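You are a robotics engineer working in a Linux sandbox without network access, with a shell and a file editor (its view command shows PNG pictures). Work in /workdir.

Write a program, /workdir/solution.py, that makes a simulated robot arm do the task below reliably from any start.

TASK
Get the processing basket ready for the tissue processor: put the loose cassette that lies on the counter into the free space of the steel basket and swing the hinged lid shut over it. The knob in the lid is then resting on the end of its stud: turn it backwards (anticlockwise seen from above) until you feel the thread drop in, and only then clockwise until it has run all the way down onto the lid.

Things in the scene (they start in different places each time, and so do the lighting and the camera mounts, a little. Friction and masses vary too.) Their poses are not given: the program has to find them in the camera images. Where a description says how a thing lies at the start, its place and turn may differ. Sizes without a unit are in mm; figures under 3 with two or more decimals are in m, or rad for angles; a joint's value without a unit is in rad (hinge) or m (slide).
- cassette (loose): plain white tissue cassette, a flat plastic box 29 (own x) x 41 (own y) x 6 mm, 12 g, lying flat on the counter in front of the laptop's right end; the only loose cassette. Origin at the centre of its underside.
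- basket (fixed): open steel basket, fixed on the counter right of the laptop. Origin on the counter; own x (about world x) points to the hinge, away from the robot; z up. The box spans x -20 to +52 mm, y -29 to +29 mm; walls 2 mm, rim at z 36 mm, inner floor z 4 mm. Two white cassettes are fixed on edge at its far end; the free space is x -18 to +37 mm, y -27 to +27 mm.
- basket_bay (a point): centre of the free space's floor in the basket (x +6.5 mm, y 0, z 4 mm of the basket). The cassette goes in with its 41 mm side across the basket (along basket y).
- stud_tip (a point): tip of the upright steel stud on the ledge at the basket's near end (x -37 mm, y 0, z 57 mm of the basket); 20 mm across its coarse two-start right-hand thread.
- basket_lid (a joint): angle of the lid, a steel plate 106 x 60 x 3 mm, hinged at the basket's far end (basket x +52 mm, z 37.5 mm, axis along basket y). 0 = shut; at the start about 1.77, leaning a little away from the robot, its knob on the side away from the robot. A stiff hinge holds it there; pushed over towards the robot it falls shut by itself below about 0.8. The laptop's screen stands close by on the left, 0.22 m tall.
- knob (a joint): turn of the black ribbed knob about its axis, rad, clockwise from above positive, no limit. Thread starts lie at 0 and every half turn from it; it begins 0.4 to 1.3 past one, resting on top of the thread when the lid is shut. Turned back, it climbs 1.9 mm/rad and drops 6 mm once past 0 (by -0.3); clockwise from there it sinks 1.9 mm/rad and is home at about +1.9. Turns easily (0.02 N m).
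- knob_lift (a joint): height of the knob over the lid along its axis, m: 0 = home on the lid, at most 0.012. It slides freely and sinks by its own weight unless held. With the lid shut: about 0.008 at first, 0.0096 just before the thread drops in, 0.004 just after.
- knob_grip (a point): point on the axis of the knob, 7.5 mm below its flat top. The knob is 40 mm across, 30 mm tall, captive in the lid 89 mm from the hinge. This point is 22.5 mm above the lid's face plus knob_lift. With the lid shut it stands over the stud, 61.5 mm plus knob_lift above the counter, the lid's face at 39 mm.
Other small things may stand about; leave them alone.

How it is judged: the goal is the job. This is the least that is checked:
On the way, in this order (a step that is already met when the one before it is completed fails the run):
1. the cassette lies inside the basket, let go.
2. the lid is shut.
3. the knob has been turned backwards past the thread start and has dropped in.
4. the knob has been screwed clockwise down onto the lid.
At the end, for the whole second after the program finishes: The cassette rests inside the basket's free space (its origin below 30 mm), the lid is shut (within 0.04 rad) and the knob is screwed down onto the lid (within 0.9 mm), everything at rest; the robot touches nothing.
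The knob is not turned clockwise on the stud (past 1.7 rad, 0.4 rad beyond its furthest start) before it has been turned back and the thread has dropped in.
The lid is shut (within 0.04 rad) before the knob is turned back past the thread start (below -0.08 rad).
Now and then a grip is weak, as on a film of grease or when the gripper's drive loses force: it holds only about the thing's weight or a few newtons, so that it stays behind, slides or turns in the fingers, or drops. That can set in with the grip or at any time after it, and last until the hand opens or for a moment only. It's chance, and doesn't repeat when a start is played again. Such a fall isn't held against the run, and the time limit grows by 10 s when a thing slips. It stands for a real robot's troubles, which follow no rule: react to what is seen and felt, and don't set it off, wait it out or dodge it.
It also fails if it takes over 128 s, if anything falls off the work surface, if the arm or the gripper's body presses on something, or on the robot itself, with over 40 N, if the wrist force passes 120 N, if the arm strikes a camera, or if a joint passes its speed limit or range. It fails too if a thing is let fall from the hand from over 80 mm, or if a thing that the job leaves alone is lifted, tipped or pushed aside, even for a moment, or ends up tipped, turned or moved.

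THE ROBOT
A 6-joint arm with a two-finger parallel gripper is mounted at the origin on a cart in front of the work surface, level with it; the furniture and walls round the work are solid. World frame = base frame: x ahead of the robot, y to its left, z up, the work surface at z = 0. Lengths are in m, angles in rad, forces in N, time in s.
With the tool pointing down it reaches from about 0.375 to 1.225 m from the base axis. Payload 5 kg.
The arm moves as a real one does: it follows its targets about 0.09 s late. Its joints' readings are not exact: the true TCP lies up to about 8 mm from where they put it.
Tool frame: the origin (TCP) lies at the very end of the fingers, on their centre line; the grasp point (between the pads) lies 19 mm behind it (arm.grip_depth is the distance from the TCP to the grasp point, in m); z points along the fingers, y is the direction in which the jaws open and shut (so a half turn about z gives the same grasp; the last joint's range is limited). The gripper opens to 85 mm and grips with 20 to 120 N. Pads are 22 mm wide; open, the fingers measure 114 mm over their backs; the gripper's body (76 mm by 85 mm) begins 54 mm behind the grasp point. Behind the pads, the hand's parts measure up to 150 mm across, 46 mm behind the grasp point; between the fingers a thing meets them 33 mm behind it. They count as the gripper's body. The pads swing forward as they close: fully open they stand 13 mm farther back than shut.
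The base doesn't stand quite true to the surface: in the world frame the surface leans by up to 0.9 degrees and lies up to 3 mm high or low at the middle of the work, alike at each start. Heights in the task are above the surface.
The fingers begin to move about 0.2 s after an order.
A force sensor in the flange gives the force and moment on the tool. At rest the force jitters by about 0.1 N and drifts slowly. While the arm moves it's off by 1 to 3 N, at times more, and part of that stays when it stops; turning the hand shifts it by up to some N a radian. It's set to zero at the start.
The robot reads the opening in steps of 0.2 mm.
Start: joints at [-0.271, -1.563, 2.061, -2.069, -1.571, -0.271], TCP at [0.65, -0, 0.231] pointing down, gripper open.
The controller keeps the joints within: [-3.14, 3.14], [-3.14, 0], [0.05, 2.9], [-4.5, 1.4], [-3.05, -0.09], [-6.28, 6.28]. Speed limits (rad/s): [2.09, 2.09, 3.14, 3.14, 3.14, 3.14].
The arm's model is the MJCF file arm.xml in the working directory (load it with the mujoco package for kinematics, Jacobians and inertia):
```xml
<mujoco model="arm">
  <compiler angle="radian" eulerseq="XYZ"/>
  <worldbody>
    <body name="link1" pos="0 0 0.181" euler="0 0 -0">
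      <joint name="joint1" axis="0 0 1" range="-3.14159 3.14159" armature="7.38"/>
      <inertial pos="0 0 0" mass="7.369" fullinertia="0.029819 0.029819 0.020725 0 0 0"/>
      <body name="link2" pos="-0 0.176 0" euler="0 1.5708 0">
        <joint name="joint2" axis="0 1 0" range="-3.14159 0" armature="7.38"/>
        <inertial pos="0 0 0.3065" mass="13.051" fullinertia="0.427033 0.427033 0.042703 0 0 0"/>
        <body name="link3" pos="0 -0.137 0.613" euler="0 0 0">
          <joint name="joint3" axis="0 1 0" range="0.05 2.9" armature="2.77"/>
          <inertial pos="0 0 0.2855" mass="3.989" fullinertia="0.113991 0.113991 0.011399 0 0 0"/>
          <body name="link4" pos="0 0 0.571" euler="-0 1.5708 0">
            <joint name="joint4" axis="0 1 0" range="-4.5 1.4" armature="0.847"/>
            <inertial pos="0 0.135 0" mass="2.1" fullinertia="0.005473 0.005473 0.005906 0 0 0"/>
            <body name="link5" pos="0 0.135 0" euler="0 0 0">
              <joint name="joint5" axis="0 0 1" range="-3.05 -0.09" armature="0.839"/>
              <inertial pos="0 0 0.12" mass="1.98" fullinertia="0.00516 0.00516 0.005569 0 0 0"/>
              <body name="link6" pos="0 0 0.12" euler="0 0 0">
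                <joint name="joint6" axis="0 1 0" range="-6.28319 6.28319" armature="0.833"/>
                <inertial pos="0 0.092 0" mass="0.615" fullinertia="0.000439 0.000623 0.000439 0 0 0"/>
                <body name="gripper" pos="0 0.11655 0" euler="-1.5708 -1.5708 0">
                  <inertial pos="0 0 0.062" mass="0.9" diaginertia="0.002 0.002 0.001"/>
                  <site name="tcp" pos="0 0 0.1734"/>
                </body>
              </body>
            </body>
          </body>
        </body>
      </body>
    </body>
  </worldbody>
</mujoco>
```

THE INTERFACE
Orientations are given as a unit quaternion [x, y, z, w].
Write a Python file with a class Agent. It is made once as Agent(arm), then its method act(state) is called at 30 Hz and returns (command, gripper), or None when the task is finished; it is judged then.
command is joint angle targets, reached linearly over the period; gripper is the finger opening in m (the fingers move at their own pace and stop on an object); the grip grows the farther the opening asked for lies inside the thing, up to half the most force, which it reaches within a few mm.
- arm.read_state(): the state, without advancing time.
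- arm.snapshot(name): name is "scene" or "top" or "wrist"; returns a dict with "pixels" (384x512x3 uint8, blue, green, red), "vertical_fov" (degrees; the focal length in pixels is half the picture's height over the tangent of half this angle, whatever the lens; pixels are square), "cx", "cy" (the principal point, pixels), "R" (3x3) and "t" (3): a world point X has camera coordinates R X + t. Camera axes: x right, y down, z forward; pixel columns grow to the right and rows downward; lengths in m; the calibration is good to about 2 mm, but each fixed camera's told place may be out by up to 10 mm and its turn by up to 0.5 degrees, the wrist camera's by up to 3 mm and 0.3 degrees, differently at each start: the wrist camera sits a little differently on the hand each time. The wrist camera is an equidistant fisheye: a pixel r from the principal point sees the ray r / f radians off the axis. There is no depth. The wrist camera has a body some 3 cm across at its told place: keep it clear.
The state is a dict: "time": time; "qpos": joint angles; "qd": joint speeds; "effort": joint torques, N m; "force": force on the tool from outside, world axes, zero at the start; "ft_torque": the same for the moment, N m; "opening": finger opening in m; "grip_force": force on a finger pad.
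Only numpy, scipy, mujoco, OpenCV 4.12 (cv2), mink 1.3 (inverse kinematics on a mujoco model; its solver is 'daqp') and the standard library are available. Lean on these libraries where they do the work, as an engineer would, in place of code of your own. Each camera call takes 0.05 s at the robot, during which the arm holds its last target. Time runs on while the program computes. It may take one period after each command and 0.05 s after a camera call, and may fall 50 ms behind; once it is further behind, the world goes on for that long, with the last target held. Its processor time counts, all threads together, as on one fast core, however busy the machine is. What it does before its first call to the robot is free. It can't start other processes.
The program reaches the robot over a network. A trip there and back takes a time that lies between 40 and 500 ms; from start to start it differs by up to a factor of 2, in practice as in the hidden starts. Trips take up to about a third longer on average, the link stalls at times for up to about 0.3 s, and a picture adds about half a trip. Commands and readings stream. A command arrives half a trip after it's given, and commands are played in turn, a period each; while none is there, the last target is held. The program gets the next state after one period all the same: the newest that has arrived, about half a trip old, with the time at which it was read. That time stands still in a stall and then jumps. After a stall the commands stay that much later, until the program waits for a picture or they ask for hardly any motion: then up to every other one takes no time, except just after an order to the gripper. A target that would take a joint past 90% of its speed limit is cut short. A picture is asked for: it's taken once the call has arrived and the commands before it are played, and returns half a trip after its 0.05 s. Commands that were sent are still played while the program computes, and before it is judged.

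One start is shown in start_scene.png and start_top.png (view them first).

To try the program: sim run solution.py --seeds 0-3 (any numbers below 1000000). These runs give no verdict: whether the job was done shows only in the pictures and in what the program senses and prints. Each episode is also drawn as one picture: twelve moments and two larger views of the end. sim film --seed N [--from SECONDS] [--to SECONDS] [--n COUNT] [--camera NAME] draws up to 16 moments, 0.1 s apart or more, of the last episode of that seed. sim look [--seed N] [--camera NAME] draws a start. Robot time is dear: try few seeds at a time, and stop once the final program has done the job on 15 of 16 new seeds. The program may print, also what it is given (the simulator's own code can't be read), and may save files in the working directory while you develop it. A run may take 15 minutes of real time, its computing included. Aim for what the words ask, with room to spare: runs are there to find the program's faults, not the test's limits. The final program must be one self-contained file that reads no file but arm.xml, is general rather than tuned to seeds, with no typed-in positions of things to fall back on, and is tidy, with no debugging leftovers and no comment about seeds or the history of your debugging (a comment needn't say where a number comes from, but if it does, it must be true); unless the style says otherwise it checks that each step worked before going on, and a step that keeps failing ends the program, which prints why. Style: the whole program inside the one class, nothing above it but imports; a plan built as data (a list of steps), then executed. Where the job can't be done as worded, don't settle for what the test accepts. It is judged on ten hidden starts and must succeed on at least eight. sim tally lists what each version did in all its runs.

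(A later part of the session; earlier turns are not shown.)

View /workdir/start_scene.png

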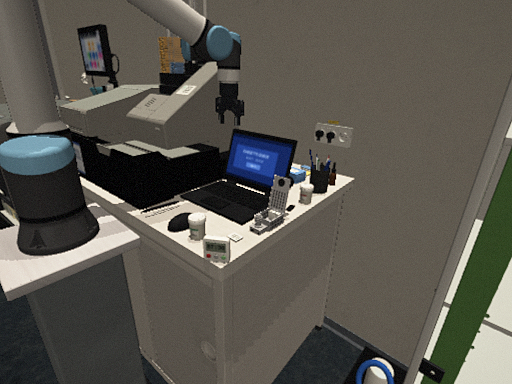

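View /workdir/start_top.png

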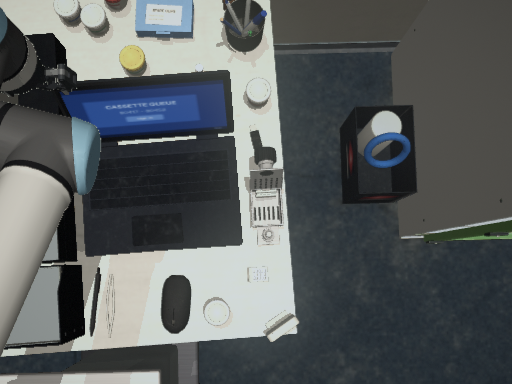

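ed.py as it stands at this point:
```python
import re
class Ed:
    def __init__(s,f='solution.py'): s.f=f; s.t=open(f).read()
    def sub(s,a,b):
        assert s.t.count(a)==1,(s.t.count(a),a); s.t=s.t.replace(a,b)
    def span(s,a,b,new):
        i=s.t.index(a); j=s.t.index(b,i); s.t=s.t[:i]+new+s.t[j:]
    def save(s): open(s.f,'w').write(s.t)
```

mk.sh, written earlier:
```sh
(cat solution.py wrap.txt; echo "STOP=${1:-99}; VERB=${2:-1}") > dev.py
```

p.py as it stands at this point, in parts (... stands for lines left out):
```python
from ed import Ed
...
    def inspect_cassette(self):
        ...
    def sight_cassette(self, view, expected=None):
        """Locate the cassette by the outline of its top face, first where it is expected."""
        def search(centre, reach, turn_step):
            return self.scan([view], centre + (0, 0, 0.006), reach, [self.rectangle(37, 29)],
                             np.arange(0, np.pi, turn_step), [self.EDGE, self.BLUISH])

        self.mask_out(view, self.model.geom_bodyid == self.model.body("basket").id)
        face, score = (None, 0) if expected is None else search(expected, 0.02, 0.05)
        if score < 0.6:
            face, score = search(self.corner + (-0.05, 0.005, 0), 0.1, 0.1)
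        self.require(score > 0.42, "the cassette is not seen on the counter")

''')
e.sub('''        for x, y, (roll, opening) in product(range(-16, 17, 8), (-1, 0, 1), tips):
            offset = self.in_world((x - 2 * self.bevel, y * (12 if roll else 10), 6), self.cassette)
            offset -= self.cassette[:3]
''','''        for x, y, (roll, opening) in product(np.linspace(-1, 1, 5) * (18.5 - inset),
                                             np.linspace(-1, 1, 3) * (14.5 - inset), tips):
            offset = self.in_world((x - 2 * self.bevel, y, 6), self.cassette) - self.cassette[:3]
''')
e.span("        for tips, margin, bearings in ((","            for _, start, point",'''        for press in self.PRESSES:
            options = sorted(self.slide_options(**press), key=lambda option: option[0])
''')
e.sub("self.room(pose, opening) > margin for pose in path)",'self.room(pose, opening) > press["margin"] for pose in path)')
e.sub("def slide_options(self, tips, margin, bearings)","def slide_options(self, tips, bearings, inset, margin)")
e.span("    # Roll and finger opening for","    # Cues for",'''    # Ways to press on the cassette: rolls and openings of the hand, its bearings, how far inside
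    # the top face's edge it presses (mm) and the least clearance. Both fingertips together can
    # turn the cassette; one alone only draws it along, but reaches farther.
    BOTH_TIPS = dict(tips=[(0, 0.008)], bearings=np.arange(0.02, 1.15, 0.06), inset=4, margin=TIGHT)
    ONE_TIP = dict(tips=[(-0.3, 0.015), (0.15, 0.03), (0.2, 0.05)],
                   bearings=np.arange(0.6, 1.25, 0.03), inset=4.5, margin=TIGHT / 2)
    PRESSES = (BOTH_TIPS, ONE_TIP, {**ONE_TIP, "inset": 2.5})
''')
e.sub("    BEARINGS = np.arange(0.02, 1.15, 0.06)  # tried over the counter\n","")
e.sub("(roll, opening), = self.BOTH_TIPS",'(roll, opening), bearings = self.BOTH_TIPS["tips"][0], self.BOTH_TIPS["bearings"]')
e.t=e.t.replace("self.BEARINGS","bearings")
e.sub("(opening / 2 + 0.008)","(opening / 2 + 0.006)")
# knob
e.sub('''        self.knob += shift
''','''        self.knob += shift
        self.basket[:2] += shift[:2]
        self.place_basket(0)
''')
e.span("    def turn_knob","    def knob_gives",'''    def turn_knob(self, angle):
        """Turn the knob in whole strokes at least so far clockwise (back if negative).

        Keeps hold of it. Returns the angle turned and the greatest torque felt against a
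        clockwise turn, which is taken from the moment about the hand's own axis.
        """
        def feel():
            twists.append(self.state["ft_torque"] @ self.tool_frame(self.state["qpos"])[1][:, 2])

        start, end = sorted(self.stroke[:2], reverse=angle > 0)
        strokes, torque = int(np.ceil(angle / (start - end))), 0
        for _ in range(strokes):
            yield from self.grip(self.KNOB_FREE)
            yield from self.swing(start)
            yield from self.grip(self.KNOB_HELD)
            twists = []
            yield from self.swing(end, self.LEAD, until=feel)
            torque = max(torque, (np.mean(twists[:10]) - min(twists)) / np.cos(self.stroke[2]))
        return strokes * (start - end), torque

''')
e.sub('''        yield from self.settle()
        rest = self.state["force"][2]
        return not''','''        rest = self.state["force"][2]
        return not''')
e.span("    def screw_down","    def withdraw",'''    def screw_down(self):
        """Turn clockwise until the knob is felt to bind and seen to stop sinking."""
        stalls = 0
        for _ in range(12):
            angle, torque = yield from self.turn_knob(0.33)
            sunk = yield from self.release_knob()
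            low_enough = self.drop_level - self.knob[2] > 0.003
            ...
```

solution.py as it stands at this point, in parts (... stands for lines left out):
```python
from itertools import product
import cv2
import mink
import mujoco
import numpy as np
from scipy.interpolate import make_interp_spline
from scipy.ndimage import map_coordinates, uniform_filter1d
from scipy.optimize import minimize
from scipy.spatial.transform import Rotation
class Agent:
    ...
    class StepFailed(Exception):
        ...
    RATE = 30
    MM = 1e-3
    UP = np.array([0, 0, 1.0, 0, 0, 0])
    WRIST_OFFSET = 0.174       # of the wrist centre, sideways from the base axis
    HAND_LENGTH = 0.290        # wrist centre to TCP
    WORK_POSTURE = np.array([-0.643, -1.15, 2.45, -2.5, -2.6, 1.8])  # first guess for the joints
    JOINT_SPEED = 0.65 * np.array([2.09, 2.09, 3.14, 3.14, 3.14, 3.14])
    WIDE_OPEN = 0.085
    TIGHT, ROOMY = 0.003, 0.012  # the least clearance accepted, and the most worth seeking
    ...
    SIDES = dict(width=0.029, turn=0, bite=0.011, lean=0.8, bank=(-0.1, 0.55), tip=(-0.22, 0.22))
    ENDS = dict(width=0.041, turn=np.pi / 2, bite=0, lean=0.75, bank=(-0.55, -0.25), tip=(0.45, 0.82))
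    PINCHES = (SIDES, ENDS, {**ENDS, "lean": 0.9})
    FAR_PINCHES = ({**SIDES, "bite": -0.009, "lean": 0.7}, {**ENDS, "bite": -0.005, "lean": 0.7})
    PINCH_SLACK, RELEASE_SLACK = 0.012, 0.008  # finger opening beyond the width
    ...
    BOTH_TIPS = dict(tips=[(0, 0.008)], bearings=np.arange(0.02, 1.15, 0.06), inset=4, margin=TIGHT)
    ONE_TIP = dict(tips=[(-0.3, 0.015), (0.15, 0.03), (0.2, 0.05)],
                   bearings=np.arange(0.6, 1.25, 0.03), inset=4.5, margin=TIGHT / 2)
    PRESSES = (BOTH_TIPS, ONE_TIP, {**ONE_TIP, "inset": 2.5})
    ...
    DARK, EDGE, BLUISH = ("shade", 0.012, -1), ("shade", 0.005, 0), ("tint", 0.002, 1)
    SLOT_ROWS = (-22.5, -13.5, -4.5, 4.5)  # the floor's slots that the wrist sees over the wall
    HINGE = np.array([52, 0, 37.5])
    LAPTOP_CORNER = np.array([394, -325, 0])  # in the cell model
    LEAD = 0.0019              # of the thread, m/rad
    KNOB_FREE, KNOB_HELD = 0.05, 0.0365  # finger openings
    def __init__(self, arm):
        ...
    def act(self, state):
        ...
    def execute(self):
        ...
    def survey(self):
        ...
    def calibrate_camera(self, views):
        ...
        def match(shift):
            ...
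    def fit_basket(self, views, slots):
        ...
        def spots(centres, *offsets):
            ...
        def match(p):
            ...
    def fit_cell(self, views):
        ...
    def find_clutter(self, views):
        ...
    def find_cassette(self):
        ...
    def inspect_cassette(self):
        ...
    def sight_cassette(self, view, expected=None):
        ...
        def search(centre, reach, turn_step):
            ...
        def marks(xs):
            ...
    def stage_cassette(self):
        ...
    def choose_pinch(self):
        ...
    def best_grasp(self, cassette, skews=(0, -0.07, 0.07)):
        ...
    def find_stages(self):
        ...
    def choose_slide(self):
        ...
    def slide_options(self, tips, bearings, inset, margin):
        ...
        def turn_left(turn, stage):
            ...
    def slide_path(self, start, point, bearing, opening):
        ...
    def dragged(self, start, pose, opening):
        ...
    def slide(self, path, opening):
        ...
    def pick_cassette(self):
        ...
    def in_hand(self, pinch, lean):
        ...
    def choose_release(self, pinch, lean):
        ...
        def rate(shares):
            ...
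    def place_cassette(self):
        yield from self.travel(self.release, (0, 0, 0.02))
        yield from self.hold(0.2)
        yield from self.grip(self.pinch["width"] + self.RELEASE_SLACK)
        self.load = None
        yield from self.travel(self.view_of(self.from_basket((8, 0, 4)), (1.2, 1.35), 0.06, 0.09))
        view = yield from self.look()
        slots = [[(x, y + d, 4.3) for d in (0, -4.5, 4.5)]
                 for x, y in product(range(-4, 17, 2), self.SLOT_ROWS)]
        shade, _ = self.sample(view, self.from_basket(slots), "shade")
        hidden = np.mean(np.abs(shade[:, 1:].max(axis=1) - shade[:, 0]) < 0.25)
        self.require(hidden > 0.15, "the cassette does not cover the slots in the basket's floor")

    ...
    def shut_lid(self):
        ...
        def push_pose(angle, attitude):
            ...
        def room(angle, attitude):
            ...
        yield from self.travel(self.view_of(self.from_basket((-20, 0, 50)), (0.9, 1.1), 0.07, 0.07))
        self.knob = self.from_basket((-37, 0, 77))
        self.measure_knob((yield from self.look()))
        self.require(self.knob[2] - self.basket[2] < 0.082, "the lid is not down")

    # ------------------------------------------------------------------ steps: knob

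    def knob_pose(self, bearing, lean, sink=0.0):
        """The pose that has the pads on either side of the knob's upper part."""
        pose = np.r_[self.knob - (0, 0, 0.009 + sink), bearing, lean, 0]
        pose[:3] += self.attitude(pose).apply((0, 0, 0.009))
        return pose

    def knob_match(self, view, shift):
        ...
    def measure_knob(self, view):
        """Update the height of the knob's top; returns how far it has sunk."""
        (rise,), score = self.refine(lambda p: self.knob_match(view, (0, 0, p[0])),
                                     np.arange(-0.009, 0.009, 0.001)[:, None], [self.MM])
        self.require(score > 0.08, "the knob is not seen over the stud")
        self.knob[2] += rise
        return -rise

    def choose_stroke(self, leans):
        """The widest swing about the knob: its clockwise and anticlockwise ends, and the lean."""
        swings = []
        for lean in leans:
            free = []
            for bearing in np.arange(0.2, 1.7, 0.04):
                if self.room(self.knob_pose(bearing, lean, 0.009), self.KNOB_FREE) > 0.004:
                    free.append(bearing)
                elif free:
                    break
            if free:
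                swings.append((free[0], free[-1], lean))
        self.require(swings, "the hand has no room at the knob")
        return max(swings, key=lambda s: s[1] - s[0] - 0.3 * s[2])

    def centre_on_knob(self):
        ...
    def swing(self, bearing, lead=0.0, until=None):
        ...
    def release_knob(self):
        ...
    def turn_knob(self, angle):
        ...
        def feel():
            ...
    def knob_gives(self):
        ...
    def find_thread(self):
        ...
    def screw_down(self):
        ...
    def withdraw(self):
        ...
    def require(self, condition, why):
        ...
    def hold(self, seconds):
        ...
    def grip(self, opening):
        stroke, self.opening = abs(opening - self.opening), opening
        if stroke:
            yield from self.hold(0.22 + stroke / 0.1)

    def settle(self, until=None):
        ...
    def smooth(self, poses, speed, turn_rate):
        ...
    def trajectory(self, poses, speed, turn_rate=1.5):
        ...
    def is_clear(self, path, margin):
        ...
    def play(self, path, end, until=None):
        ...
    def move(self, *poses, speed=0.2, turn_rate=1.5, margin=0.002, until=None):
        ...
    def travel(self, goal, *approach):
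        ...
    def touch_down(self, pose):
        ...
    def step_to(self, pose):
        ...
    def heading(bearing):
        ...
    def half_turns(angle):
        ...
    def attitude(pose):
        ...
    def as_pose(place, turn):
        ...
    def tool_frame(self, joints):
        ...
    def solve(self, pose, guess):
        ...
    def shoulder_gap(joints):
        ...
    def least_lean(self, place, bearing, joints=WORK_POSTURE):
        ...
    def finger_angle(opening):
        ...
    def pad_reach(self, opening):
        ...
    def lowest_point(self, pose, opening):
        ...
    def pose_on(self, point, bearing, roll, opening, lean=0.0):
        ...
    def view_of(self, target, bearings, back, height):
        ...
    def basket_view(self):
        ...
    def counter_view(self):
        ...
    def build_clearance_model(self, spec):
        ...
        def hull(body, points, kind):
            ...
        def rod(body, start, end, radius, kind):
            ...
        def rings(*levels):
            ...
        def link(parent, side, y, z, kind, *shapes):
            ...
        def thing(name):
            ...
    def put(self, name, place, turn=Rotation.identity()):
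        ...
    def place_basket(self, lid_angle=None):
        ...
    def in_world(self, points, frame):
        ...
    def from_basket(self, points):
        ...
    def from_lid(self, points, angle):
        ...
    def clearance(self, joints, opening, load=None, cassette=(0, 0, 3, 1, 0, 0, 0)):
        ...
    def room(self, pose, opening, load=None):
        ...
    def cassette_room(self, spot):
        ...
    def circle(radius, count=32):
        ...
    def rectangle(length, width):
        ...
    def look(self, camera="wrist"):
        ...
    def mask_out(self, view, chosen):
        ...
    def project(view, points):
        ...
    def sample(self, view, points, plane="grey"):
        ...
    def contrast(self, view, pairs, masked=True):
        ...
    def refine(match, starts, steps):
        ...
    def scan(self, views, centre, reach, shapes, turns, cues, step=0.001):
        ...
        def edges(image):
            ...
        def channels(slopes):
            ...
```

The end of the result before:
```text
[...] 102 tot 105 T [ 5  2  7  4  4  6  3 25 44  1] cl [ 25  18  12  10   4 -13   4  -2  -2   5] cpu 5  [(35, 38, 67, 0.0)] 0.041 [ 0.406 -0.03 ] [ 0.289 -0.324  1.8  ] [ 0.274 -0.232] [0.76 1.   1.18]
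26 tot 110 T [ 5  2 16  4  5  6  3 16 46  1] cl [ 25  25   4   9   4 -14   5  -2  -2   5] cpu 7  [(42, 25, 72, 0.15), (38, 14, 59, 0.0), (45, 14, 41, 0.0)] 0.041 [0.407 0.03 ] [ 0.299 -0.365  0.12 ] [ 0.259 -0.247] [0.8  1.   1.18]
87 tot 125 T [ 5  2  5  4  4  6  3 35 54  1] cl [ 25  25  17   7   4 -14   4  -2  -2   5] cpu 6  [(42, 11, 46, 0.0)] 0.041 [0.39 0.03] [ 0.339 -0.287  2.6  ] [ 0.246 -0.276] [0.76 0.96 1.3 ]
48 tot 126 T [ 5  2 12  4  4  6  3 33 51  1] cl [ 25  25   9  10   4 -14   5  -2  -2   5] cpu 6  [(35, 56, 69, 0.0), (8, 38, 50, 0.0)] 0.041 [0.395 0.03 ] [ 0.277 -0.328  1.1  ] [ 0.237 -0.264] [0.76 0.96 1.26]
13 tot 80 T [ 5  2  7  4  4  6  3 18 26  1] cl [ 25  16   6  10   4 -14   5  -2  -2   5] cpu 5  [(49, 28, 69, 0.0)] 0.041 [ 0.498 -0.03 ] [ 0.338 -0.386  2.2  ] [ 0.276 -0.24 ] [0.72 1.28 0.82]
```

```bash
cd /workdir && bash mk.sh; sim run dev.py --seeds 13,25,48 2>&1 | grep -v -e 'refine \[\]' -e choose_release -e find_stages -e 'refine \[[0-9][0-9]\] ' | cut -c1-190
```

```text
seed 13: ran (71.25 s, 4.17 s of it while the program computed)
  peaks (forces smoothed over 0.04 s; joint_speed as a share of its limit): {'wrist_N': 30.09, 'joint_speed': 0.61}
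  printed:
    data/R9223125395_1bae
    0.0 == survey the counter cpu 0.6
    0.4 scan [0] [ 0.5029 -0.3649  0.004   0.    ] 0.92
    5.0 refine [1, 2] [ 0.0003 -0.0025  0.0039] 0.26
    5.0 scan [1] [ 0.4969 -0.3669  0.004  -0.04  ] 0.98
    5.0 refine [1] [ 0.496  -0.3739  0.0038 -0.0485  1.7228] 0.49
    5.0 refine [1, 2] [ 0.391  -0.3285] 0.51
    5.0 scan [0, 2] [ 0.27   -0.2445  0.0608  0.    ] 0.82
    5.0 scan [0] [ 0.276  -0.1595  0.0188  0.2   ] 0.97
    5.0 == find the cassette cpu 1.2
    5.7 scan [3] [ 0.336  -0.3865  0.0098  2.2   ] 0.83
    7.3 scan [4] [ 0.3368 -0.3859  0.0098  2.2   ] 0.82
    7.3 == slide the cassette within reach cpu 1.7
    7.3 choose_slide (array([ 0.3344, -0.3704,  0.0203,  0.8   ,  1.2369,  0.    ]), array([ 0.3338, -0.2214,  0.0163,  0.44  ,  0.6109,  0.    ]), 0.008)
    12.2 touch_down -0.0011960958782577177  
    16.9 scan [5] [ 0.334  -0.2345  0.0086  1.8   ] 0.83
    16.9 == pick the cassette up cpu 4.9
    20.2 touch_down -0.0010935198680463026  
    22.2 == put the cassette into the basket cpu 5.4
    26.9 == shut the lid cpu 5.6
    32.9 refine [7] [-0.0008] 0.31
    32.9 == centre the hand on the knob cpu 6.3
    36.5 refine [8, 9] [-0.0004  0.0002  0.001 ] 0.46
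    36.5 centre_on_knob None [ 0.4586 -0.3719  0.081 ] [0.72 1.24 0.82]
    36.5 == turn the knob back until it drops in cpu 7.2
    38.8 turn_knob (np.float64(-0.52), np.float64(0.08390876908552988)) [ 0.4586 -0.3719  0.081 ] 
    39.3 knob_gives False [ 0.4586 -0.3719  0.081 ] 
    40.4 release_knob -0.0012968749999999923 [ 0.4586 -0.3719  0.0823] 
    43.0 turn_knob (np.float64(-0.52), np.float64(0.11917416291674432)) [ 0.4586 -0.3719  0.0823] 
    43.8 knob_gives False [ 0.4586 -0.3719  0.0823] 
    44.7 release_knob 0.0047812500000000025 [ 0.4586 -0.3719  0.0775] 
    47.3 turn_knob (np.float64(-0.52), np.float64(0.12021230693598761)) [ 0.4586 -0.3719  0.0775] 
    47.3 == screw the knob down cpu 7.5
    49.9 turn_knob (np.float64(0.52), np.float64(0.1343449048500649)) [ 0.4586 -0.3719  0.0775] 
    50.8 release_knob 0.00031250000000000695 [ 0.4586 -0.3719  0.0772] 
    53.4 turn_knob (np.float64(0.52), np.float64(0.14266430154792087)) [ 0.4586 -0.3719  0.0772] 
    54.4 release_knob 0.0010625000000000061 [ 0.4586 -0.3719  0.0762] 
    57.0 turn_knob (np.float64(0.52), np.float64(0.13520540273353018)) [ 0.4586 -0.3719  0.0762] 
    57.9 release_knob 0.001015625000000006 [ 0.4586 -0.3719  0.0752] 
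    60.5 turn_knob (np.float64(0.52), np.float64(0.14189436264792366)) [ 0.4586 -0.3719  0.0752] 
    61.5 release_knob 0.000984375000000006 [ 0.4586 -0.3719  0.0742] 
    64.0 turn_knob (np.float64(0.52), np.float64(0.13133540841317415)) [ 0.4586 -0.3719  0.0742] 
    65.1 release_knob 0.0010468750000000061 [ 0.4586 -0.3719  0.0731] 
    67.7 turn_knob (np.float64(0.52), np.float64(0.25649746727642614)) [ 0.4586 -0.3719  0.0731] 
    68.7 release_knob -0.00012499999999999306 [ 0.4586 -0.3719  0.0732] 
    68.7 == withdraw cpu 8.2
    Done: cassette in the basket, lid shut, knob screwed down
seed 25: ran (104.1 s, 5.72 s of it while the program computed)
  peaks (forces smoothed over 0.04 s; joint_speed as a share of its limit): {'wrist_N': 28.95, 'joint_speed': 0.62}
  printed:
    data/R9223125367_aa17
    0.0 == survey the counter cpu 0.7
    0.4 scan [0] [ 0.4331 -0.3829  0.004   0.    ] 0.97
    4.9 refine [1, 2] [0.0014 0.0009 0.0026] 0.44
    4.9 scan [1] [ 0.4451 -0.3869  0.004  -0.04  ] 0.98
    4.9 refine [1] [ 0.4443 -0.3843  0.004  -0.0258  1.7142] 0.42
    4.9 refine [1, 2] [ 0.3923 -0.3291] 0.64
    4.9 scan [0, 2] [ 0.2733 -0.2811  0.061   0.    ] 0.70
    4.9 scan [0] [ 0.2953 -0.2021  0.019   0.    ] 0.95
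    4.9 == find the cassette cpu 1.3
    5.6 scan [3] [ 0.3523 -0.3731  0.01    0.2   ] 0.79
    7.0 scan [4] [ 0.3524 -0.3715  0.01    0.25  ] 0.74
    7.0 == slide the cassette within reach cpu 1.8
    7.0 choose_slide (array([ 0.34  , -0.3663,  0.0202,  0.86  ,  1.1572,  0.    ]), array([ 0.3167, -0.3054,  0.0194,  0.56  ,  0.9972,  0.    ]), 0.008)
    13.2 touch_down -0.0015125399960888297  
    16.2 scan [5] [ 0.3273 -0.3141  0.0085  0.    ] 0.77
    16.2 choose_slide (array([ 0.323 , -0.3164,  0.0183,  0.5   ,  1.0845,  0.    ]), array([ 0.3203, -0.3175,  0.0177,  0.74  ,  0.9711,  0.    ]), 0.008)
    19.1 touch_down -0.0005035665067761319  
    21.2 scan [6] [ 0.3243 -0.3141  0.008   0.2   ] 0.83
    21.2 choose_slide (array([ 0.3201, -0.3164,  0.0179,  0.5   ,  1.099 ,  0.    ]), array([ 0.3221, -0.317 ,  0.0172,  0.74  ,  0.9618,  0.    ]), 0.008)
    23.8 touch_down 7.664116091751078e-05  
    25.9 scan [7] [ 0.3263 -0.3131  0.0081  0.45  ] 0.88
    25.9 choose_slide (array([ 0.322 , -0.3154,  0.0179,  0.5   ,  1.0829,  0.    ]), array([ 0.322 , -0.317 ,  0.0172,  0.74  ,  0.9619,  0.    ]), 0.008)
    28.5 touch_down -5.1371215447175433e-05  
    30.6 scan [8] [ 0.3263 -0.3131  0.008   0.7   ] 0.85
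    30.6 == pick the cassette up cpu 7.5
    33.3 touch_down -7.369200587927643e-05  
    35.0 == put the cassette into the basket cpu 8.0
    38.9 == shut the lid cpu 8.2
    44.5 == centre the hand on the knob cpu 8.7
    48.1 refine [11, 12] [-0.001   0.0013  0.0012] 0.55
    48.1 centre_on_knob None [ 0.4063 -0.3821  0.0807] [0.84 1.16 1.06]
    48.1 == turn the knob back until it drops in cpu 9.5
    53.0 turn_knob (np.float64(-0.6400000000000001), np.float64(0.2902772015060063)) [ 0.4063 -0.3821  0.0807] 
    53.7 knob_gives False [ 0.4063 -0.3821  0.0807] 
    54.8 release_knob -0.0012499999999999922 [ 0.4063 -0.3821  0.082 ] 
    60.1 turn_knob (np.float64(-0.6400000000000001), np.float64(0.33788840687328)) [ 0.4063 -0.3821  0.082 ] 
    60.7 knob_gives False [ 0.4063 -0.3821  0.082 ] 
    61.5 release_knob -0.0012968749999999923 [ 0.4063 -0.3821  0.0833] 
    67.0 turn_knob (np.float64(-0.6400000000000001), np.float64(0.39948864026296355)) [ 0.4063 -0.3821  0.0833] 
    67.5 knob_gives False [ 0.4063 -0.3821  0.0833] 
    68.4 release_knob 0.004687500000000002 [ 0.4063 -0.3821  0.0786] 
    70.9 turn_knob (np.float64(-0.32000000000000006), np.float64(0.3344132501550539)) [ 0.4063 -0.3821  0.0786] 
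    70.9 == screw the knob down cpu 10.1
    76.0 turn_knob (np.float64(0.6400000000000001), np.float64(0.2174993927539825)) [ 0.4063 -0.3821  0.0786] 
    76.9 release_knob 0.0007812500000000061 [ 0.4063 -0.3821  0.0778] 
    82.1 turn_knob (np.float64(0.6400000000000001), np.float64(0.2577692683254436)) [ 0.4063 -0.3821  0.0778] 
    83.0 release_knob 0.0013281250000000062 [ 0.4063 -0.3821  0.0765] 
    88.4 turn_knob (np.float64(0.6400000000000001), np.float64(0.2500538626223059)) [ 0.4063 -0.3821  0.0765] 
    89.3 release_knob 0.001203125000000006 [ 0.4063 -0.3821  0.0753] 
    94.5 turn_knob (np.float64(0.6400000000000001), np.float64(0.203845848877608)) [ 0.4063 -0.3821  0.0753] 
    95.4 release_knob 0.0012656250000000061 [ 0.4063 -0.3821  0.074 ] 
    100.7 turn_knob (np.float64(0.6400000000000001), np.float64(0.2719242396588011)) [ 0.4063 -0.3821  0.074 ] 
    101.6 release_knob 0.0004687500000000069 [ 0.4063 -0.3821  0.0735] 
    101.6 == withdraw cpu 11.1
    Done: cassette in the basket, lid shut, knob screwed down
seed 48: stopped at 128.01 s: out of time (128.01 s, 5.62 s of it while the program computed)
  peaks (forces smoothed over 0.04 s; joint_speed as a share of its limit): {'wrist_N': 24.56, 'joint_speed': 0.63}
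  printed:
    data/R9223125365_5d3f
    0.0 == survey the counter cpu 0.7
    0.4 scan [0] [ 0.3964 -0.3844  0.004   0.    ] 0.91
    5.3 refine [1, 2] [-0.0024  0.0008  0.0011] 0.52
    5.3 scan [1] [ 0.3934 -0.3754  0.004   0.02  ] 0.98
    5.3 refine [1] [ 0.3935 -0.383   0.003   0.0303  1.7831] 0.44
    5.3 refine [1, 2] [ 0.3915 -0.3293] 0.68
    5.3 scan [0, 2] [ 0.2305 -0.2673  0.06    0.    ] 0.81
    5.3 scan [0] [ 0.2795 -0.1363  0.018   0.    ] 0.96
    5.3 == find the cassette cpu 1.3
    6.7 scan [3] [ 0.2735 -0.3313  0.009   1.1   ] 0.79
    8.2 scan [4] [ 0.2736 -0.331   0.009   1.1   ] 0.84
    8.2 == slide the cassette within reach cpu 1.9
    8.2 choose_slide (array([ 0.2866, -0.3252,  0.0194,  0.68  ,  1.2067,  0.    ]), array([ 0.3441, -0.2276,  0.0148,  0.86  ,  0.5278,  0.    ]), 0.008)
    13.8 touch_down -0.0009326656985313431  
    17.8 scan [5] [ 0.3275 -0.2323  0.0081  0.95  ] 0.26
    17.8 scan [5] [ 0.3065 -0.2673  0.009   1.    ] 0.78
    17.8 choose_slide (array([ 0.3016, -0.2689,  0.0187,  0.32  ,  1.0585,  0.    ]), array([ 0.3201, -0.2382,  0.0157,  0.92  ,  0.6234,  0.    ]), 0.008)
    21.6 touch_down -0.0012470290822765677  
    24.7 scan [6] [ 0.3245 -0.2333  0.0078  1.6   ] 0.78
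    24.7 choose_slide (array([ 0.3186, -0.2341,  0.017 ,  0.14  ,  0.9731,  0.    ]), array([ 0.3174, -0.2354,  0.015 ,  0.5   ,  0.6921,  0.    ]), 0.008)
    27.7 touch_down -0.0002567841104784002  
    30.2 scan [7] [ 0.3245 -0.2313  0.0075  1.95  ] 0.79
    30.2 == pick the cassette up cpu 7.6
    32.9 touch_down 9.112260804588351e-05  
    34.6 == put the cassette into the basket cpu 8.2
    38.7 == shut the lid cpu 8.3
    44.6 refine [9] [-0.0007] 0.33
    44.6 == centre the hand on the knob cpu 8.9
    48.2 refine [10, 11] [-0.0003  0.0026  0.0021] 0.63
    48.2 centre_on_knob None [ 0.3562 -0.3814  0.0814] [0.8  0.92 1.3 ]
    48.2 == turn the knob back until it drops in cpu 9.6
    54.8 turn_knob (np.float64(-0.3600000000000003), np.float64(0.6275334021771508)) [ 0.3562 -0.3814  0.0814] 
    55.4 knob_gives False [ 0.3562 -0.3814  0.0814] 
    56.3 release_knob -0.0006406249999999922 [ 0.3562 -0.3814  0.0821] 
    62.9 turn_knob (np.float64(-0.3600000000000003), np.float64(0.6931896385316378)) [ 0.3562 -0.3814  0.0821] 
    63.5 knob_gives False [ 0.3562 -0.3814  0.0821] 
    64.4 release_knob -0.0006718749999999921 [ 0.3562 -0.3814  0.0828] 
    71.1 turn_knob (np.float64(-0.3600000000000003), np.float64(0.6396150331197721)) [ 0.3562 -0.3814  0.0828] 
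    72.0 knob_gives False [ 0.3562 -0.3814  0.0828] 
    73.0 release_knob 0.005125000000000003 [ 0.3562 -0.3814  0.0776] 
    77.2 turn_knob (np.float64(-0.2400000000000002), np.float64(0.707815372291017)) [ 0.3562 -0.3814  0.0776] 
    77.2 == screw the knob down cpu 10.4
    84.0 turn_knob (np.float64(0.3600000000000003), np.float64(0.34138824193474254)) [ 0.3562 -0.3814  0.0776] 
    84.9 release_knob 0.00028125000000000697 [ 0.3562 -0.3814  0.0773] 
    91.5 turn_knob (np.float64(0.3600000000000003), np.float64(0.304210946908331)) [ 0.3562 -0.3814  0.0773] 
    92.5 release_knob 0.000703125000000006 [ 0.3562 -0.3814  0.0766] 
    99.2 turn_knob (np.float64(0.3600000000000003), np.float64(0.28473833020630923)) [ 0.3562 -0.3814  0.0766] 
    100.1 release_knob 0.000703125000000006 [ 0.3562 -0.3814  0.0759] 
    106.7 turn_knob (np.float64(0.3600000000000003), np.float64(0.2892948313583144)) [ 0.3562 -0.3814  0.0759] 
    107.7 release_knob 0.000687500000000006 [ 0.3562 -0.3814  0.0753] 
    114.2 turn_knob (np.float64(0.3600000000000003), np.float64(0.32984871312837727)) [ 0.3562 -0.3814  0.0753] 
    115.1 release_knob 0.000687500000000006 [ 0.3562 -0.3814  0.0746] 
    121.7 turn_knob (np.float64(0.3600000000000003), np.float64(0.21870906049602584)) [ 0.3562 -0.3814  0.0746] 
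    122.7 release_knob 0.000671875000000006 [ 0.3562 -0.3814  0.0739] 
seed 13 drawn, picture: /workdir/pics/film_36_13.png
seed 25 drawn, picture: /workdir/pics/film_36_25.png
seed 48 drawn, picture: /workdir/pics/film_36_48.png
3 run
```

```bash
cd /workdir && cat > pl.py <<'E'
import numpy as np,glob,sys,cv2
from solution import Agent
a=Agent(None); D=sorted(glob.glob('data/R*')); out=[]
for i,t0,t1 in eval(sys.argv[1]):
    L=np.loadtxt(D[i]+'/log.txt'); L=L[(L[:,0]>t0)&(L[:,0]<t1)]; F=[a.tool_frame(r[1:7]) for r in L]; P=np.array([a.as_pose(*f) for f in F]); R=np.array([f[1] for f in F])
    ft=np.einsum('nij,ni->nj',R,L[:,13:16]); mt=np.einsum('nij,ni->nj',R,L[:,16:19]); h=L[:,27]>10
    print(D[i],'mx~fy',np.polyfit(ft[h,1],mt[h,0],1),'my~fx',np.polyfit(ft[h,0],mt[h,1],1),'mz~fy',np.polyfit(ft[h,1],mt[h,2],1))
    im=np.full((400,1900,3),255,np.uint8); x=(L[:,0]-t0)/(t1-t0)*1900
    for k in range(-20,21,5): cv2.line(im,(0,200-k*8),(1900,200-k*8),(230,230,230))
    for y,c in ((L[:,15]-np.median(L[~h,15]),(0,0,255)),(ft[:,1]-np.median(ft[~h,1]),(0,160,0)),((mt[:,2]-np.median(mt[~h,2]))*100,(255,0,0)),(L[:,27]/10-24,(0,0,0)),((P[:,2]-P[:,2].mean())*2e3+15,(255,0,255)),((P[:,3]-P[:,3].mean())*10-17,(0,140,255))):
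        cv2.polylines(im,[np.int32(np.c_[x,200-8*y])],False,c,1,cv2.LINE_AA)
    out.append(im)
cv2.imwrite('m.png',np.vstack(out))
E
python pl.py "(-1,36,51),(-1,54,70),(-2,54,71),(-2,86,103)"
```

View /workdir/m.png

```text
data/R9223125395_1bae mx~fy [-0.28027204 -0.99357867] my~fx [0.26154258 0.13695871] mz~fy [-0.01432318  0.07028038]
data/R9223125395_1bae mx~fy [-0.27781325 -0.83065399] my~fx [0.27756208 0.21102285] mz~fy [-0.01491619  0.05991717]
data/R9223125367_aa17 mx~fy [-0.29546185  0.04689596] my~fx [ 0.26644433 -1.73566856] mz~fy [-0.02032959  0.00029568]
data/R9223125367_aa17 mx~fy [-0.28220528  0.1138669 ] my~fx [ 0.28079201 -1.75710573] mz~fy [-0.01657617  0.02493122]
```

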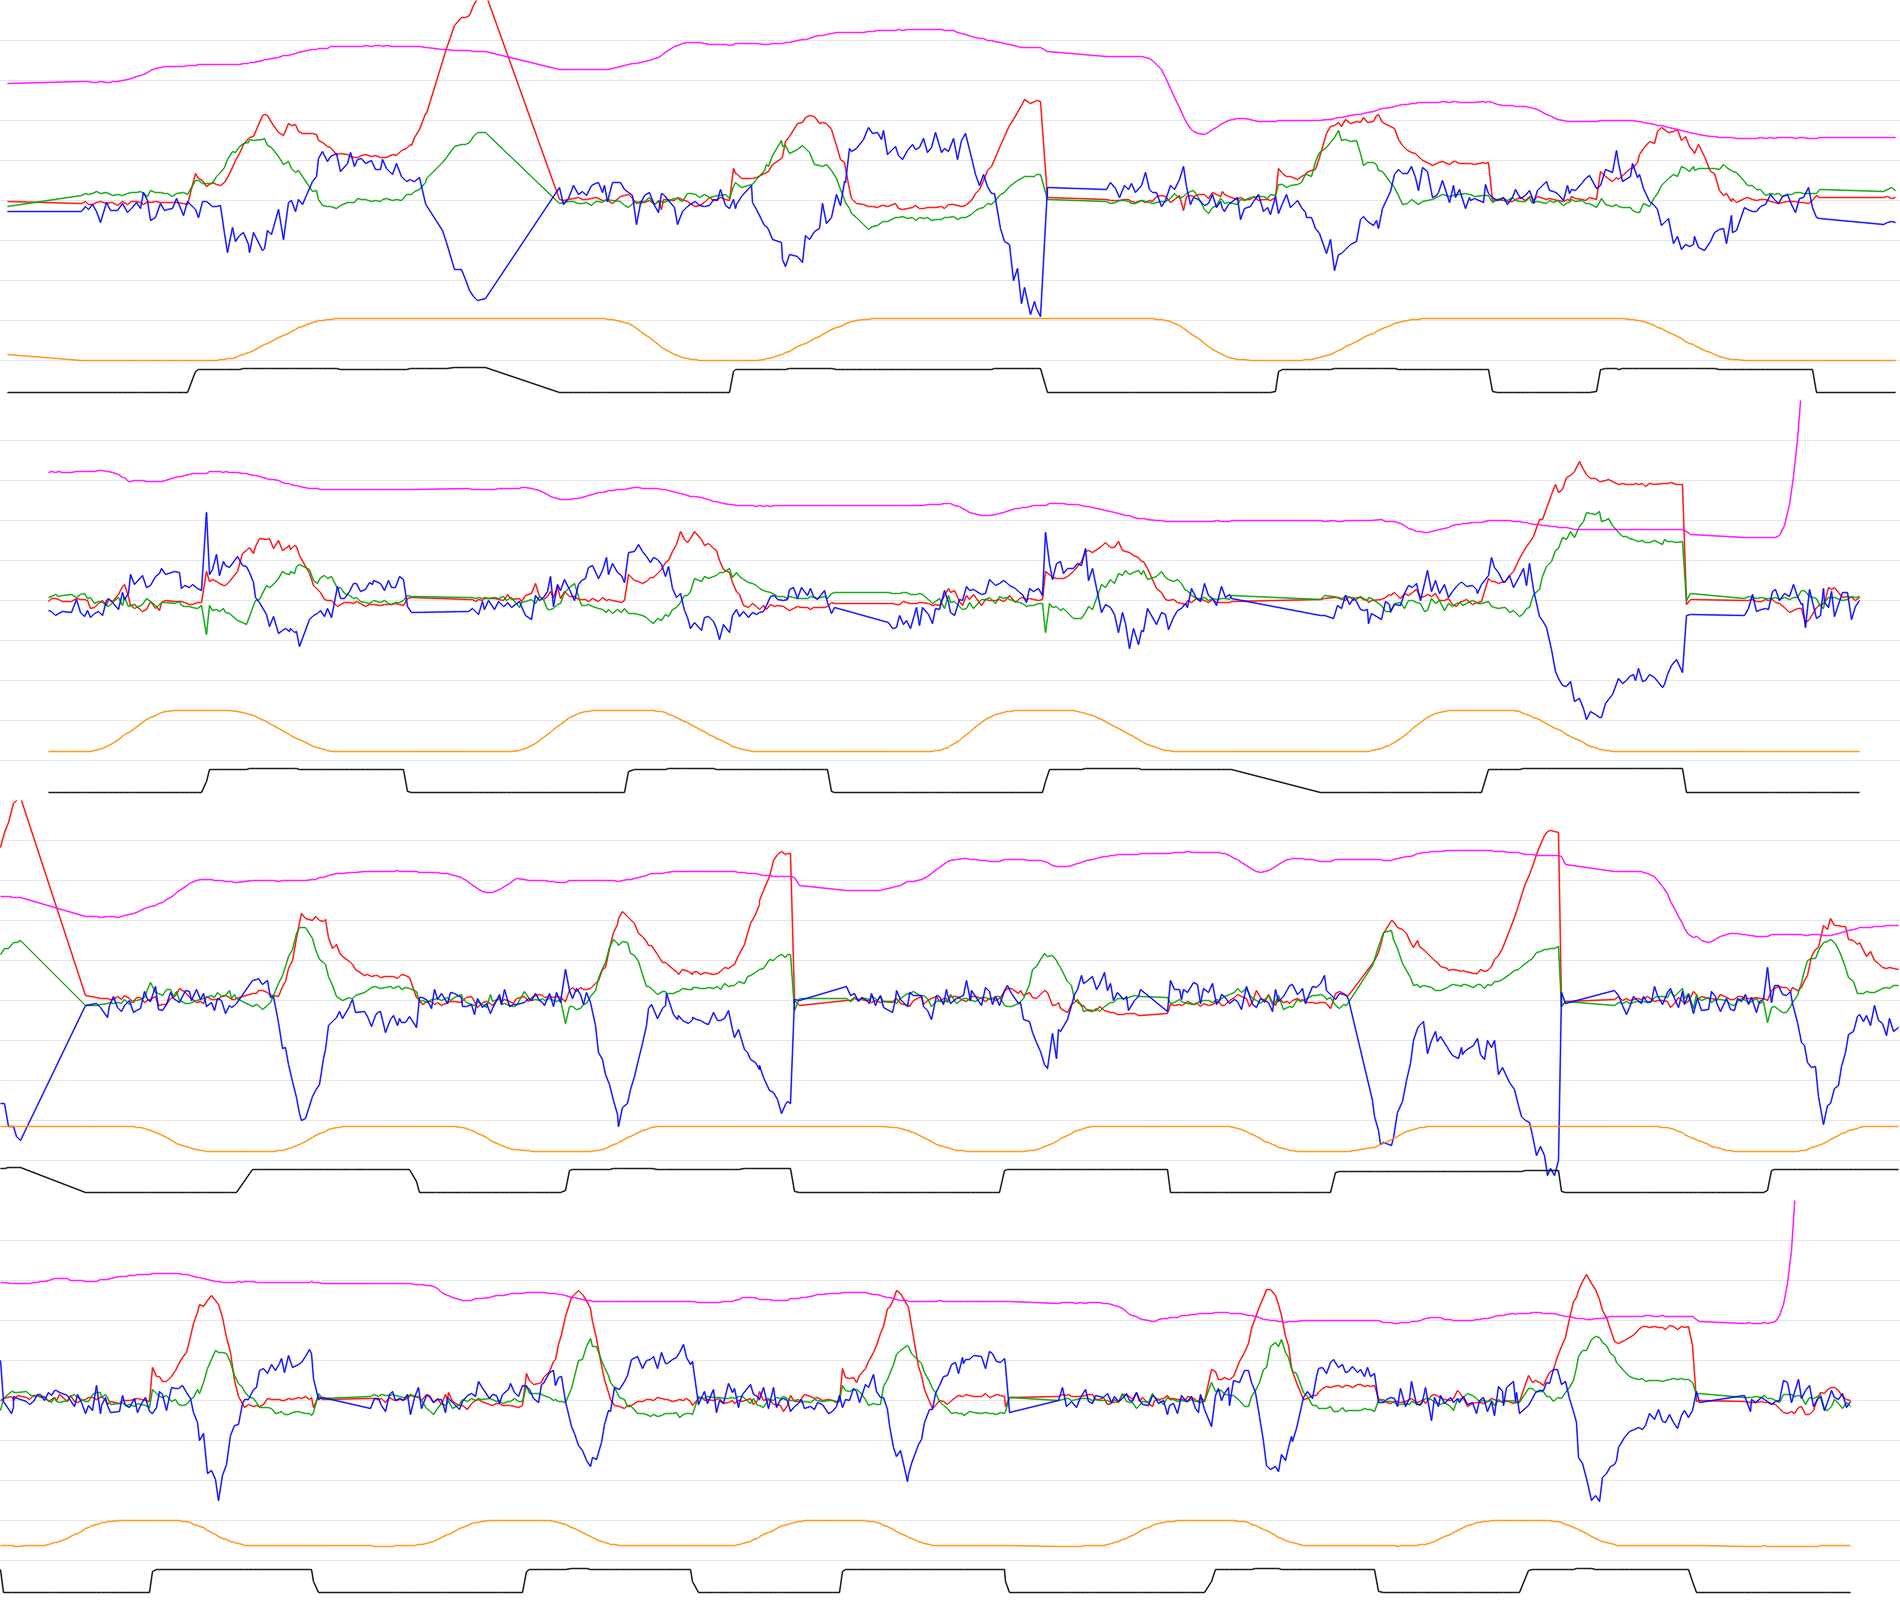

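```bash
cd /workdir && cat > p.py <<'E'
from ed import Ed
e=Ed()
e.span("    def choose_stroke","    def withdraw",'''    def choose_stroke(self, leans, bearings):
        """The widest swing about the knob: its clockwise and anticlockwise ends, and the lean."""
        swings = []
        for lean in leans:
            free = []
            for bearing in bearings:
                if self.room(self.knob_pose(bearing, lean, -0.009), self.KNOB_FREE) > self.TIGHT:
                    free.append(bearing)
                elif free:
                    break
            if len(free) > 1:
                swings.append((free[0], free[-1], lean))
        self.require(swings, "the hand has no room at the knob")
        return max(swings, key=lambda s: s[1] - s[0] - 0.3 * s[2])

    def centre_on_knob(self):
        """Put the fingers round the knob and sight it from both ends of their swing."""
        self.stroke = self.choose_stroke(np.arange(0.78, 1.36, 0.04), np.arange(0.5, 1.6, 0.05))
        low, high, lean = self.stroke
        self.opening = self.KNOB_FREE
        yield from self.travel(self.knob_pose(high, lean), (0, 0, 0.025))
        views = [(yield from self.look())]
        yield from self.swing(low)
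        views.append((yield from self.look()))
        shift, score = self.refine(lambda p: np.mean([self.knob_match(view, p) for view in views]),
                                   product((-0.002, 0, 0.002), repeat=3), [self.MM] * 3)
        self.require(score > 0.1 and np.abs(shift).max() < 0.008, "the knob is not over the stud")
        self.knob += shift
        self.basket[:2] += shift[:2]
        self.place_basket(0)
        self.stroke = self.choose_stroke(lean + np.linspace(-0.02, 0.06, 5),
                                         np.arange(low - 0.1, high + 0.1, 0.02))

    def swing(self, bearing, rise=0.0, turn_rate=1.5):
        """Swing the hand about the knob's axis to a bearing, rising evenly on the way."""
        path = [self.knob_pose(b, self.stroke[2], z)
                for b, z in np.linspace((self.pose[3], 0), (bearing, rise), 9)]
        yield from self.move(*path, margin=None, turn_rate=turn_rate)

    def turn_knob(self, angle, press=0.0):
        """Turn the knob clockwise (back if negative) along its thread, let go, and look.

        The hand sinks by press beyond what the thread asks. Returns the force with which the
        knob held the hand up at the end, and how far it has sunk since it was last seen.
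        """
        start, end = sorted(self.stroke[:2], reverse=bool(angle > 0))
        strokes = int(np.ceil(angle / (start - end) - 1e-6))
        for _ in range(strokes):
            yield from self.grip(self.KNOB_FREE)
            yield from self.swing(start)
            yield from self.grip(self.KNOB_HELD)
            yield from self.swing(start - angle / strokes, -self.LEAD * angle / strokes - press, 0.8)
        yield from self.settle()
        held = self.state["force"][2]
        yield from self.grip(self.KNOB_FREE)
        sunk = self.measure_knob((yield from self.look()))
        return held - self.state["force"][2], sunk

    def knob_step(self):
        """The angle turned between checks: whole strokes, enough to show the thread's lead."""
        stroke = self.stroke[1] - self.stroke[0]
        return stroke * np.ceil(0.23 / stroke)

    def find_thread(self):
        """Turn back, pressing lightly, until the thread gives way under the knob."""
        for _ in np.arange(0, 2.0, self.knob_step()):
            support, sunk = yield from self.turn_knob(-self.knob_step(), press=0.0003)
            # If it drops while the fingers slip or are open, that is seen but not felt.
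            if sunk > (0.001 if support < 2.5 else 0.003):
                yield from self.turn_knob(-0.15)  # well clear of the thread's start
                self.drop_level = self.knob[2]
                return
        raise self.StepFailed("the thread has not dropped in")

    def screw_down(self):
        """Turn clockwise until the knob is felt to land on the lid and seen to stop sinking."""
        stalls = 0
        for _ in np.arange(0, 4.0, self.knob_step()):
            support, sunk = yield from self.turn_knob(self.knob_step())
            low_enough = self.drop_level - self.knob[2] > 0.0033
            stalls = stalls + 1 if low_enough and sunk < 0.6 * self.LEAD * self.knob_step() else 0
            # One stall without the lid's push may only be a slip of the fingers.
            if stalls >= (1 if support > 5 else 2):
                return
        raise self.StepFailed("the knob does not run down onto the lid")

''')
e.sub("def knob_pose(self, bearing, lean, sink=0.0)","def knob_pose(self, bearing, lean, rise=0.0)")
e.sub("self.knob - (0, 0, 0.009 + sink)","self.knob + (0, 0, rise - 0.009)")
e.sub('score > 0.08, "the knob is not seen','score > 0.1, "the knob is not seen')
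e.sub('''        stroke, self.opening = abs(opening - self.opening), opening
        if stroke:
            yield from self.hold(0.22 + stroke / 0.1)''','''        """Move the fingers, and wait until they have let go or had time to close."""
        change, self.opening = opening - self.opening, opening
        if change:
            yield from self.hold((0.05 if change > 0 else 0.17) + abs(change) / 0.1)''')
e.sub('''        yield from self.grip(self.pinch["width"] + self.RELEASE_SLACK)
''','''        yield from self.grip(self.pinch["width"] + self.RELEASE_SLACK)
        yield from self.hold(0.25)
''')
e.save()
e=Ed('wrap.txt'); e.sub("'release_knob','centre_on_knob','knob_gives',","'centre_on_knob',"); e.sub("s.say(n,r,s.knob","s.say(n,np.array(r),s.knob"); e.save()
e=Ed('mock.py'); e.span("    def swing","rng=",'''    def swing(s,b,rise=0,tr=1.5):
        b0=s.pose[3]; yield from super().swing(b,rise,tr)
        if rise: s.th=min(1.9,s.th+b0-b); s.drop|=s.th<-.15
'''); e.save()
E
python p.py; bash mk.sh; cat > rn.sh <<'E'
bash mk.sh; sim run dev.py --seeds $1 2>&1 | grep -v -e 'refine \[\]' -e choose_release -e find_stages -e 'refine \[[0-9][0-9]\] ' -e '== ' -e 'scan \[[01]\]' | cut -c1-170
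E
bash rn.sh 48,200,201
```

```text
seed 48: ran (110.92 s, 5.47 s of it while the program computed)
  peaks (forces smoothed over 0.04 s; joint_speed as a share of its limit): {'wrist_N': 19.76, 'joint_speed': 0.63}
  printed:
    data/R9223715170_c823
    5.3 refine [1, 2] [-0.0024  0.0008  0.0011] 0.52
    5.3 refine [1] [ 0.3935 -0.3829  0.003   0.0303  1.7831] 0.44
    5.3 refine [1, 2] [ 0.3915 -0.3292] 0.68
    5.3 scan [0, 2] [ 0.2305 -0.2672  0.06    0.    ] 0.81
    6.7 scan [3] [ 0.2735 -0.3312  0.009   1.1   ] 0.80
    8.2 scan [4] [ 0.2736 -0.331   0.009   1.1   ] 0.85
    8.2 choose_slide (array([ 0.2866, -0.3251,  0.0194,  0.68  ,  1.2063,  0.    ]), array([ 0.3438, -0.227 ,  0.0148,  0.92  ,  0.526 ,  0.    ]), 0.008)
    13.8 touch_down -0.000981946940876971  
    17.7 scan [5] [ 0.3265 -0.2342  0.0081  0.95  ] 0.26
    17.7 scan [5] [ 0.3055 -0.2692  0.009   1.    ] 0.79
    17.7 choose_slide (array([ 0.3007, -0.2708,  0.0189,  0.32  ,  1.0776,  0.    ]), array([ 0.3201, -0.2382,  0.0157,  0.92  ,  0.6233,  0.    ]), 0.008)
    21.6 touch_down -0.0012962919441985646  
    24.7 scan [6] [ 0.3245 -0.2332  0.0078  1.6   ] 0.80
    24.7 choose_slide (array([ 0.3185, -0.2341,  0.017 ,  0.14  ,  0.9729,  0.    ]), array([ 0.3174, -0.2354,  0.015 ,  0.5   ,  0.692 ,  0.    ]), 0.008)
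    27.8 touch_down -0.00023684000873984423  
    30.2 scan [7] [ 0.3245 -0.2312  0.0075  2.    ] 0.78
    32.9 touch_down 0.0001517772406412904  
    44.6 refine [9] [-0.0007] 0.33
    47.8 refine [10, 11] [-0.0004  0.0026  0.002 ] 0.63
    47.8 centre_on_knob None [ 0.3561 -0.3815  0.0813] [0.78 0.96 1.28]
    52.9 turn_knob [ 6.5942 -0.0007] [ 0.3561 -0.3815  0.0821] 
    58.1 turn_knob [ 7.0871 -0.0007] [ 0.3561 -0.3815  0.0827] 
    63.5 turn_knob [-1.1185  0.0051] [ 0.3561 -0.3815  0.0776] 
    66.6 turn_knob [ 3.7305 -0.0001] [ 0.3561 -0.3815  0.0778] 
    71.5 turn_knob [-1.1789  0.0007] [ 0.3561 -0.3815  0.0771] 
    76.8 turn_knob [-1.0661  0.0007] [ 0.3561 -0.3815  0.0764] 
    82.1 turn_knob [-0.9771  0.0007] [ 0.3561 -0.3815  0.0757] 
    87.4 turn_knob [-1.0399  0.0007] [ 0.3561 -0.3815  0.075 ] 
    92.6 turn_knob [-0.7189  0.0007] [ 0.3561 -0.3815  0.0743] 
    97.8 turn_knob [-0.598   0.0007] [ 0.3561 -0.3815  0.0737] 
    103.1 turn_knob [3.9376 0.0001] [ 0.3561 -0.3815  0.0736] 
    108.3 turn_knob [4.957 0.   ] [ 0.3561 -0.3815  0.0735] 
    Done: cassette in the basket, lid shut, knob screwed down
seed 200: ran (66.43 s, 4.54 s of it while the program computed)
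  peaks (forces smoothed over 0.04 s; joint_speed as a share of its limit): {'wrist_N': 18.72, 'joint_speed': 0.64}
  printed:
    data/R9223715327_11d6
    5.0 refine [1, 2] [-0.0007 -0.0003  0.0017] 0.61
    5.0 refine [1] [ 0.4793 -0.3774  0.0031 -0.0597  1.7747] 0.46
    5.0 refine [1, 2] [ 0.3927 -0.3287] 0.63
    5.0 scan [0, 2] [ 0.2577 -0.2727  0.0601  0.    ] 0.83
    5.7 scan [3] [ 0.2797 -0.3357  0.0091  0.2   ] 0.74
    7.3 scan [4] [ 0.2798 -0.335   0.0091  0.2   ] 0.77
    7.3 choose_slide (array([ 0.2889, -0.3243,  0.0194,  0.68  ,  1.1859,  0.    ]), array([ 0.334 , -0.2717,  0.0165,  0.74  ,  0.722 ,  0.    ]), 0.008)
    13.2 touch_down -0.0009563316417439474  
    16.2 scan [5] [ 0.3287 -0.2807  0.0081  0.3   ] 0.75
    19.3 touch_down -0.00044132234317760186  
    30.8 refine [7] [-0.0002] 0.41
    34.2 refine [8, 9] [-0.001   0.0005  0.0014] 0.58
    34.2 centre_on_knob None [ 0.4414 -0.3747  0.0813] [0.72 1.2  0.88]
    37.3 turn_knob [10.1607 -0.0012] [ 0.4414 -0.3747  0.0825] 
    40.9 turn_knob [-1.1595  0.0048] [ 0.4414 -0.3747  0.0777] 
    43.9 turn_knob [4.3098 0.0002] [ 0.4414 -0.3747  0.0774] 
    47.0 turn_knob [-0.6524  0.0008] [ 0.4414 -0.3747  0.0766] 
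    50.3 turn_knob [-1.4793  0.0009] [ 0.4414 -0.3747  0.0757] 
    53.8 turn_knob [-0.7417  0.0009] [ 0.4414 -0.3747  0.0748] 
    57.2 turn_knob [-0.8527  0.0009] [ 0.4414 -0.3747  0.0739] 
    60.5 turn_knob [3.5944 0.0006] [ 0.4414 -0.3747  0.0733] 
    63.8 turn_knob [13.1457  0.0001] [ 0.4414 -0.3747  0.0732] 
    Done: cassette in the basket, lid shut, knob screwed down
seed 201: ran (68.24 s, 4.61 s of it while the program computed)
  peaks (forces smoothed over 0.04 s; joint_speed as a share of its limit): {'wrist_N': 17.28, 'joint_speed': 0.64}
  printed:
    data/R9223715393_cfe7
    5.3 refine [1, 2] [ 0.0002 -0.0002  0.0022] 0.38
    5.3 refine [1] [ 0.5031 -0.3788  0.0024  0.004   1.7831] 0.40
    5.3 refine [1, 2] [ 0.3919 -0.328 ] 0.55
    5.3 scan [0, 2] [ 0.2469 -0.272   0.0594  0.    ] 0.55
    6.4 scan [3] [ 0.3459 -0.328   0.0084  0.1   ] 0.75
    7.9 scan [4] [ 0.3459 -0.3272  0.0084  0.1   ] 0.83
    7.9 choose_slide (array([ 0.3413, -0.3305,  0.0178,  0.62  ,  1.005 ,  0.    ]), array([ 0.3223, -0.2691,  0.016 ,  0.8   ,  0.7375,  0.    ]), 0.008)
    13.0 touch_down -0.0003446643772822833  
    16.1 scan [5] [ 0.3279 -0.264   0.0081  0.3   ] 0.72
    19.2 touch_down -0.0004896089682534955  
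    31.5 refine [7] [0.0004] 0.39
    35.1 refine [8, 9] [-0.0003 -0.      0.0019] 0.57
    35.1 centre_on_knob None [ 0.4658 -0.379   0.0817] [0.73 1.21 0.82]
    38.4 turn_knob [ 8.3572 -0.0012] [ 0.4658 -0.379   0.0829] 
    41.9 turn_knob [-1.1258  0.005 ] [ 0.4658 -0.379   0.0779] 
    44.9 turn_knob [2.8525 0.0004] [ 0.4658 -0.379   0.0775] 
    48.3 turn_knob [-0.19    0.0009] [ 0.4658 -0.379   0.0766] 
    51.8 turn_knob [-0.0282  0.0008] [ 0.4658 -0.379   0.0758] 
    55.3 turn_knob [-0.717  0.001] [ 0.4658 -0.379   0.0748] 
    58.7 turn_knob [-0.4808  0.0009] [ 0.4658 -0.379   0.0739] 
    62.1 turn_knob [-0.6274  0.0009] [ 0.4658 -0.379   0.073 ] 
    65.5 turn_knob [12.0819  0.    ] [ 0.4658 -0.379   0.073 ] 
    Done: cassette in the basket, lid shut, knob screwed down
seed 48 drawn, picture: /workdir/pics/film_39_48.png
seed 200 drawn, picture: /workdir/pics/film_39_200.png
seed 201 drawn, picture: /workdir/pics/film_39_201.png
3 run
```

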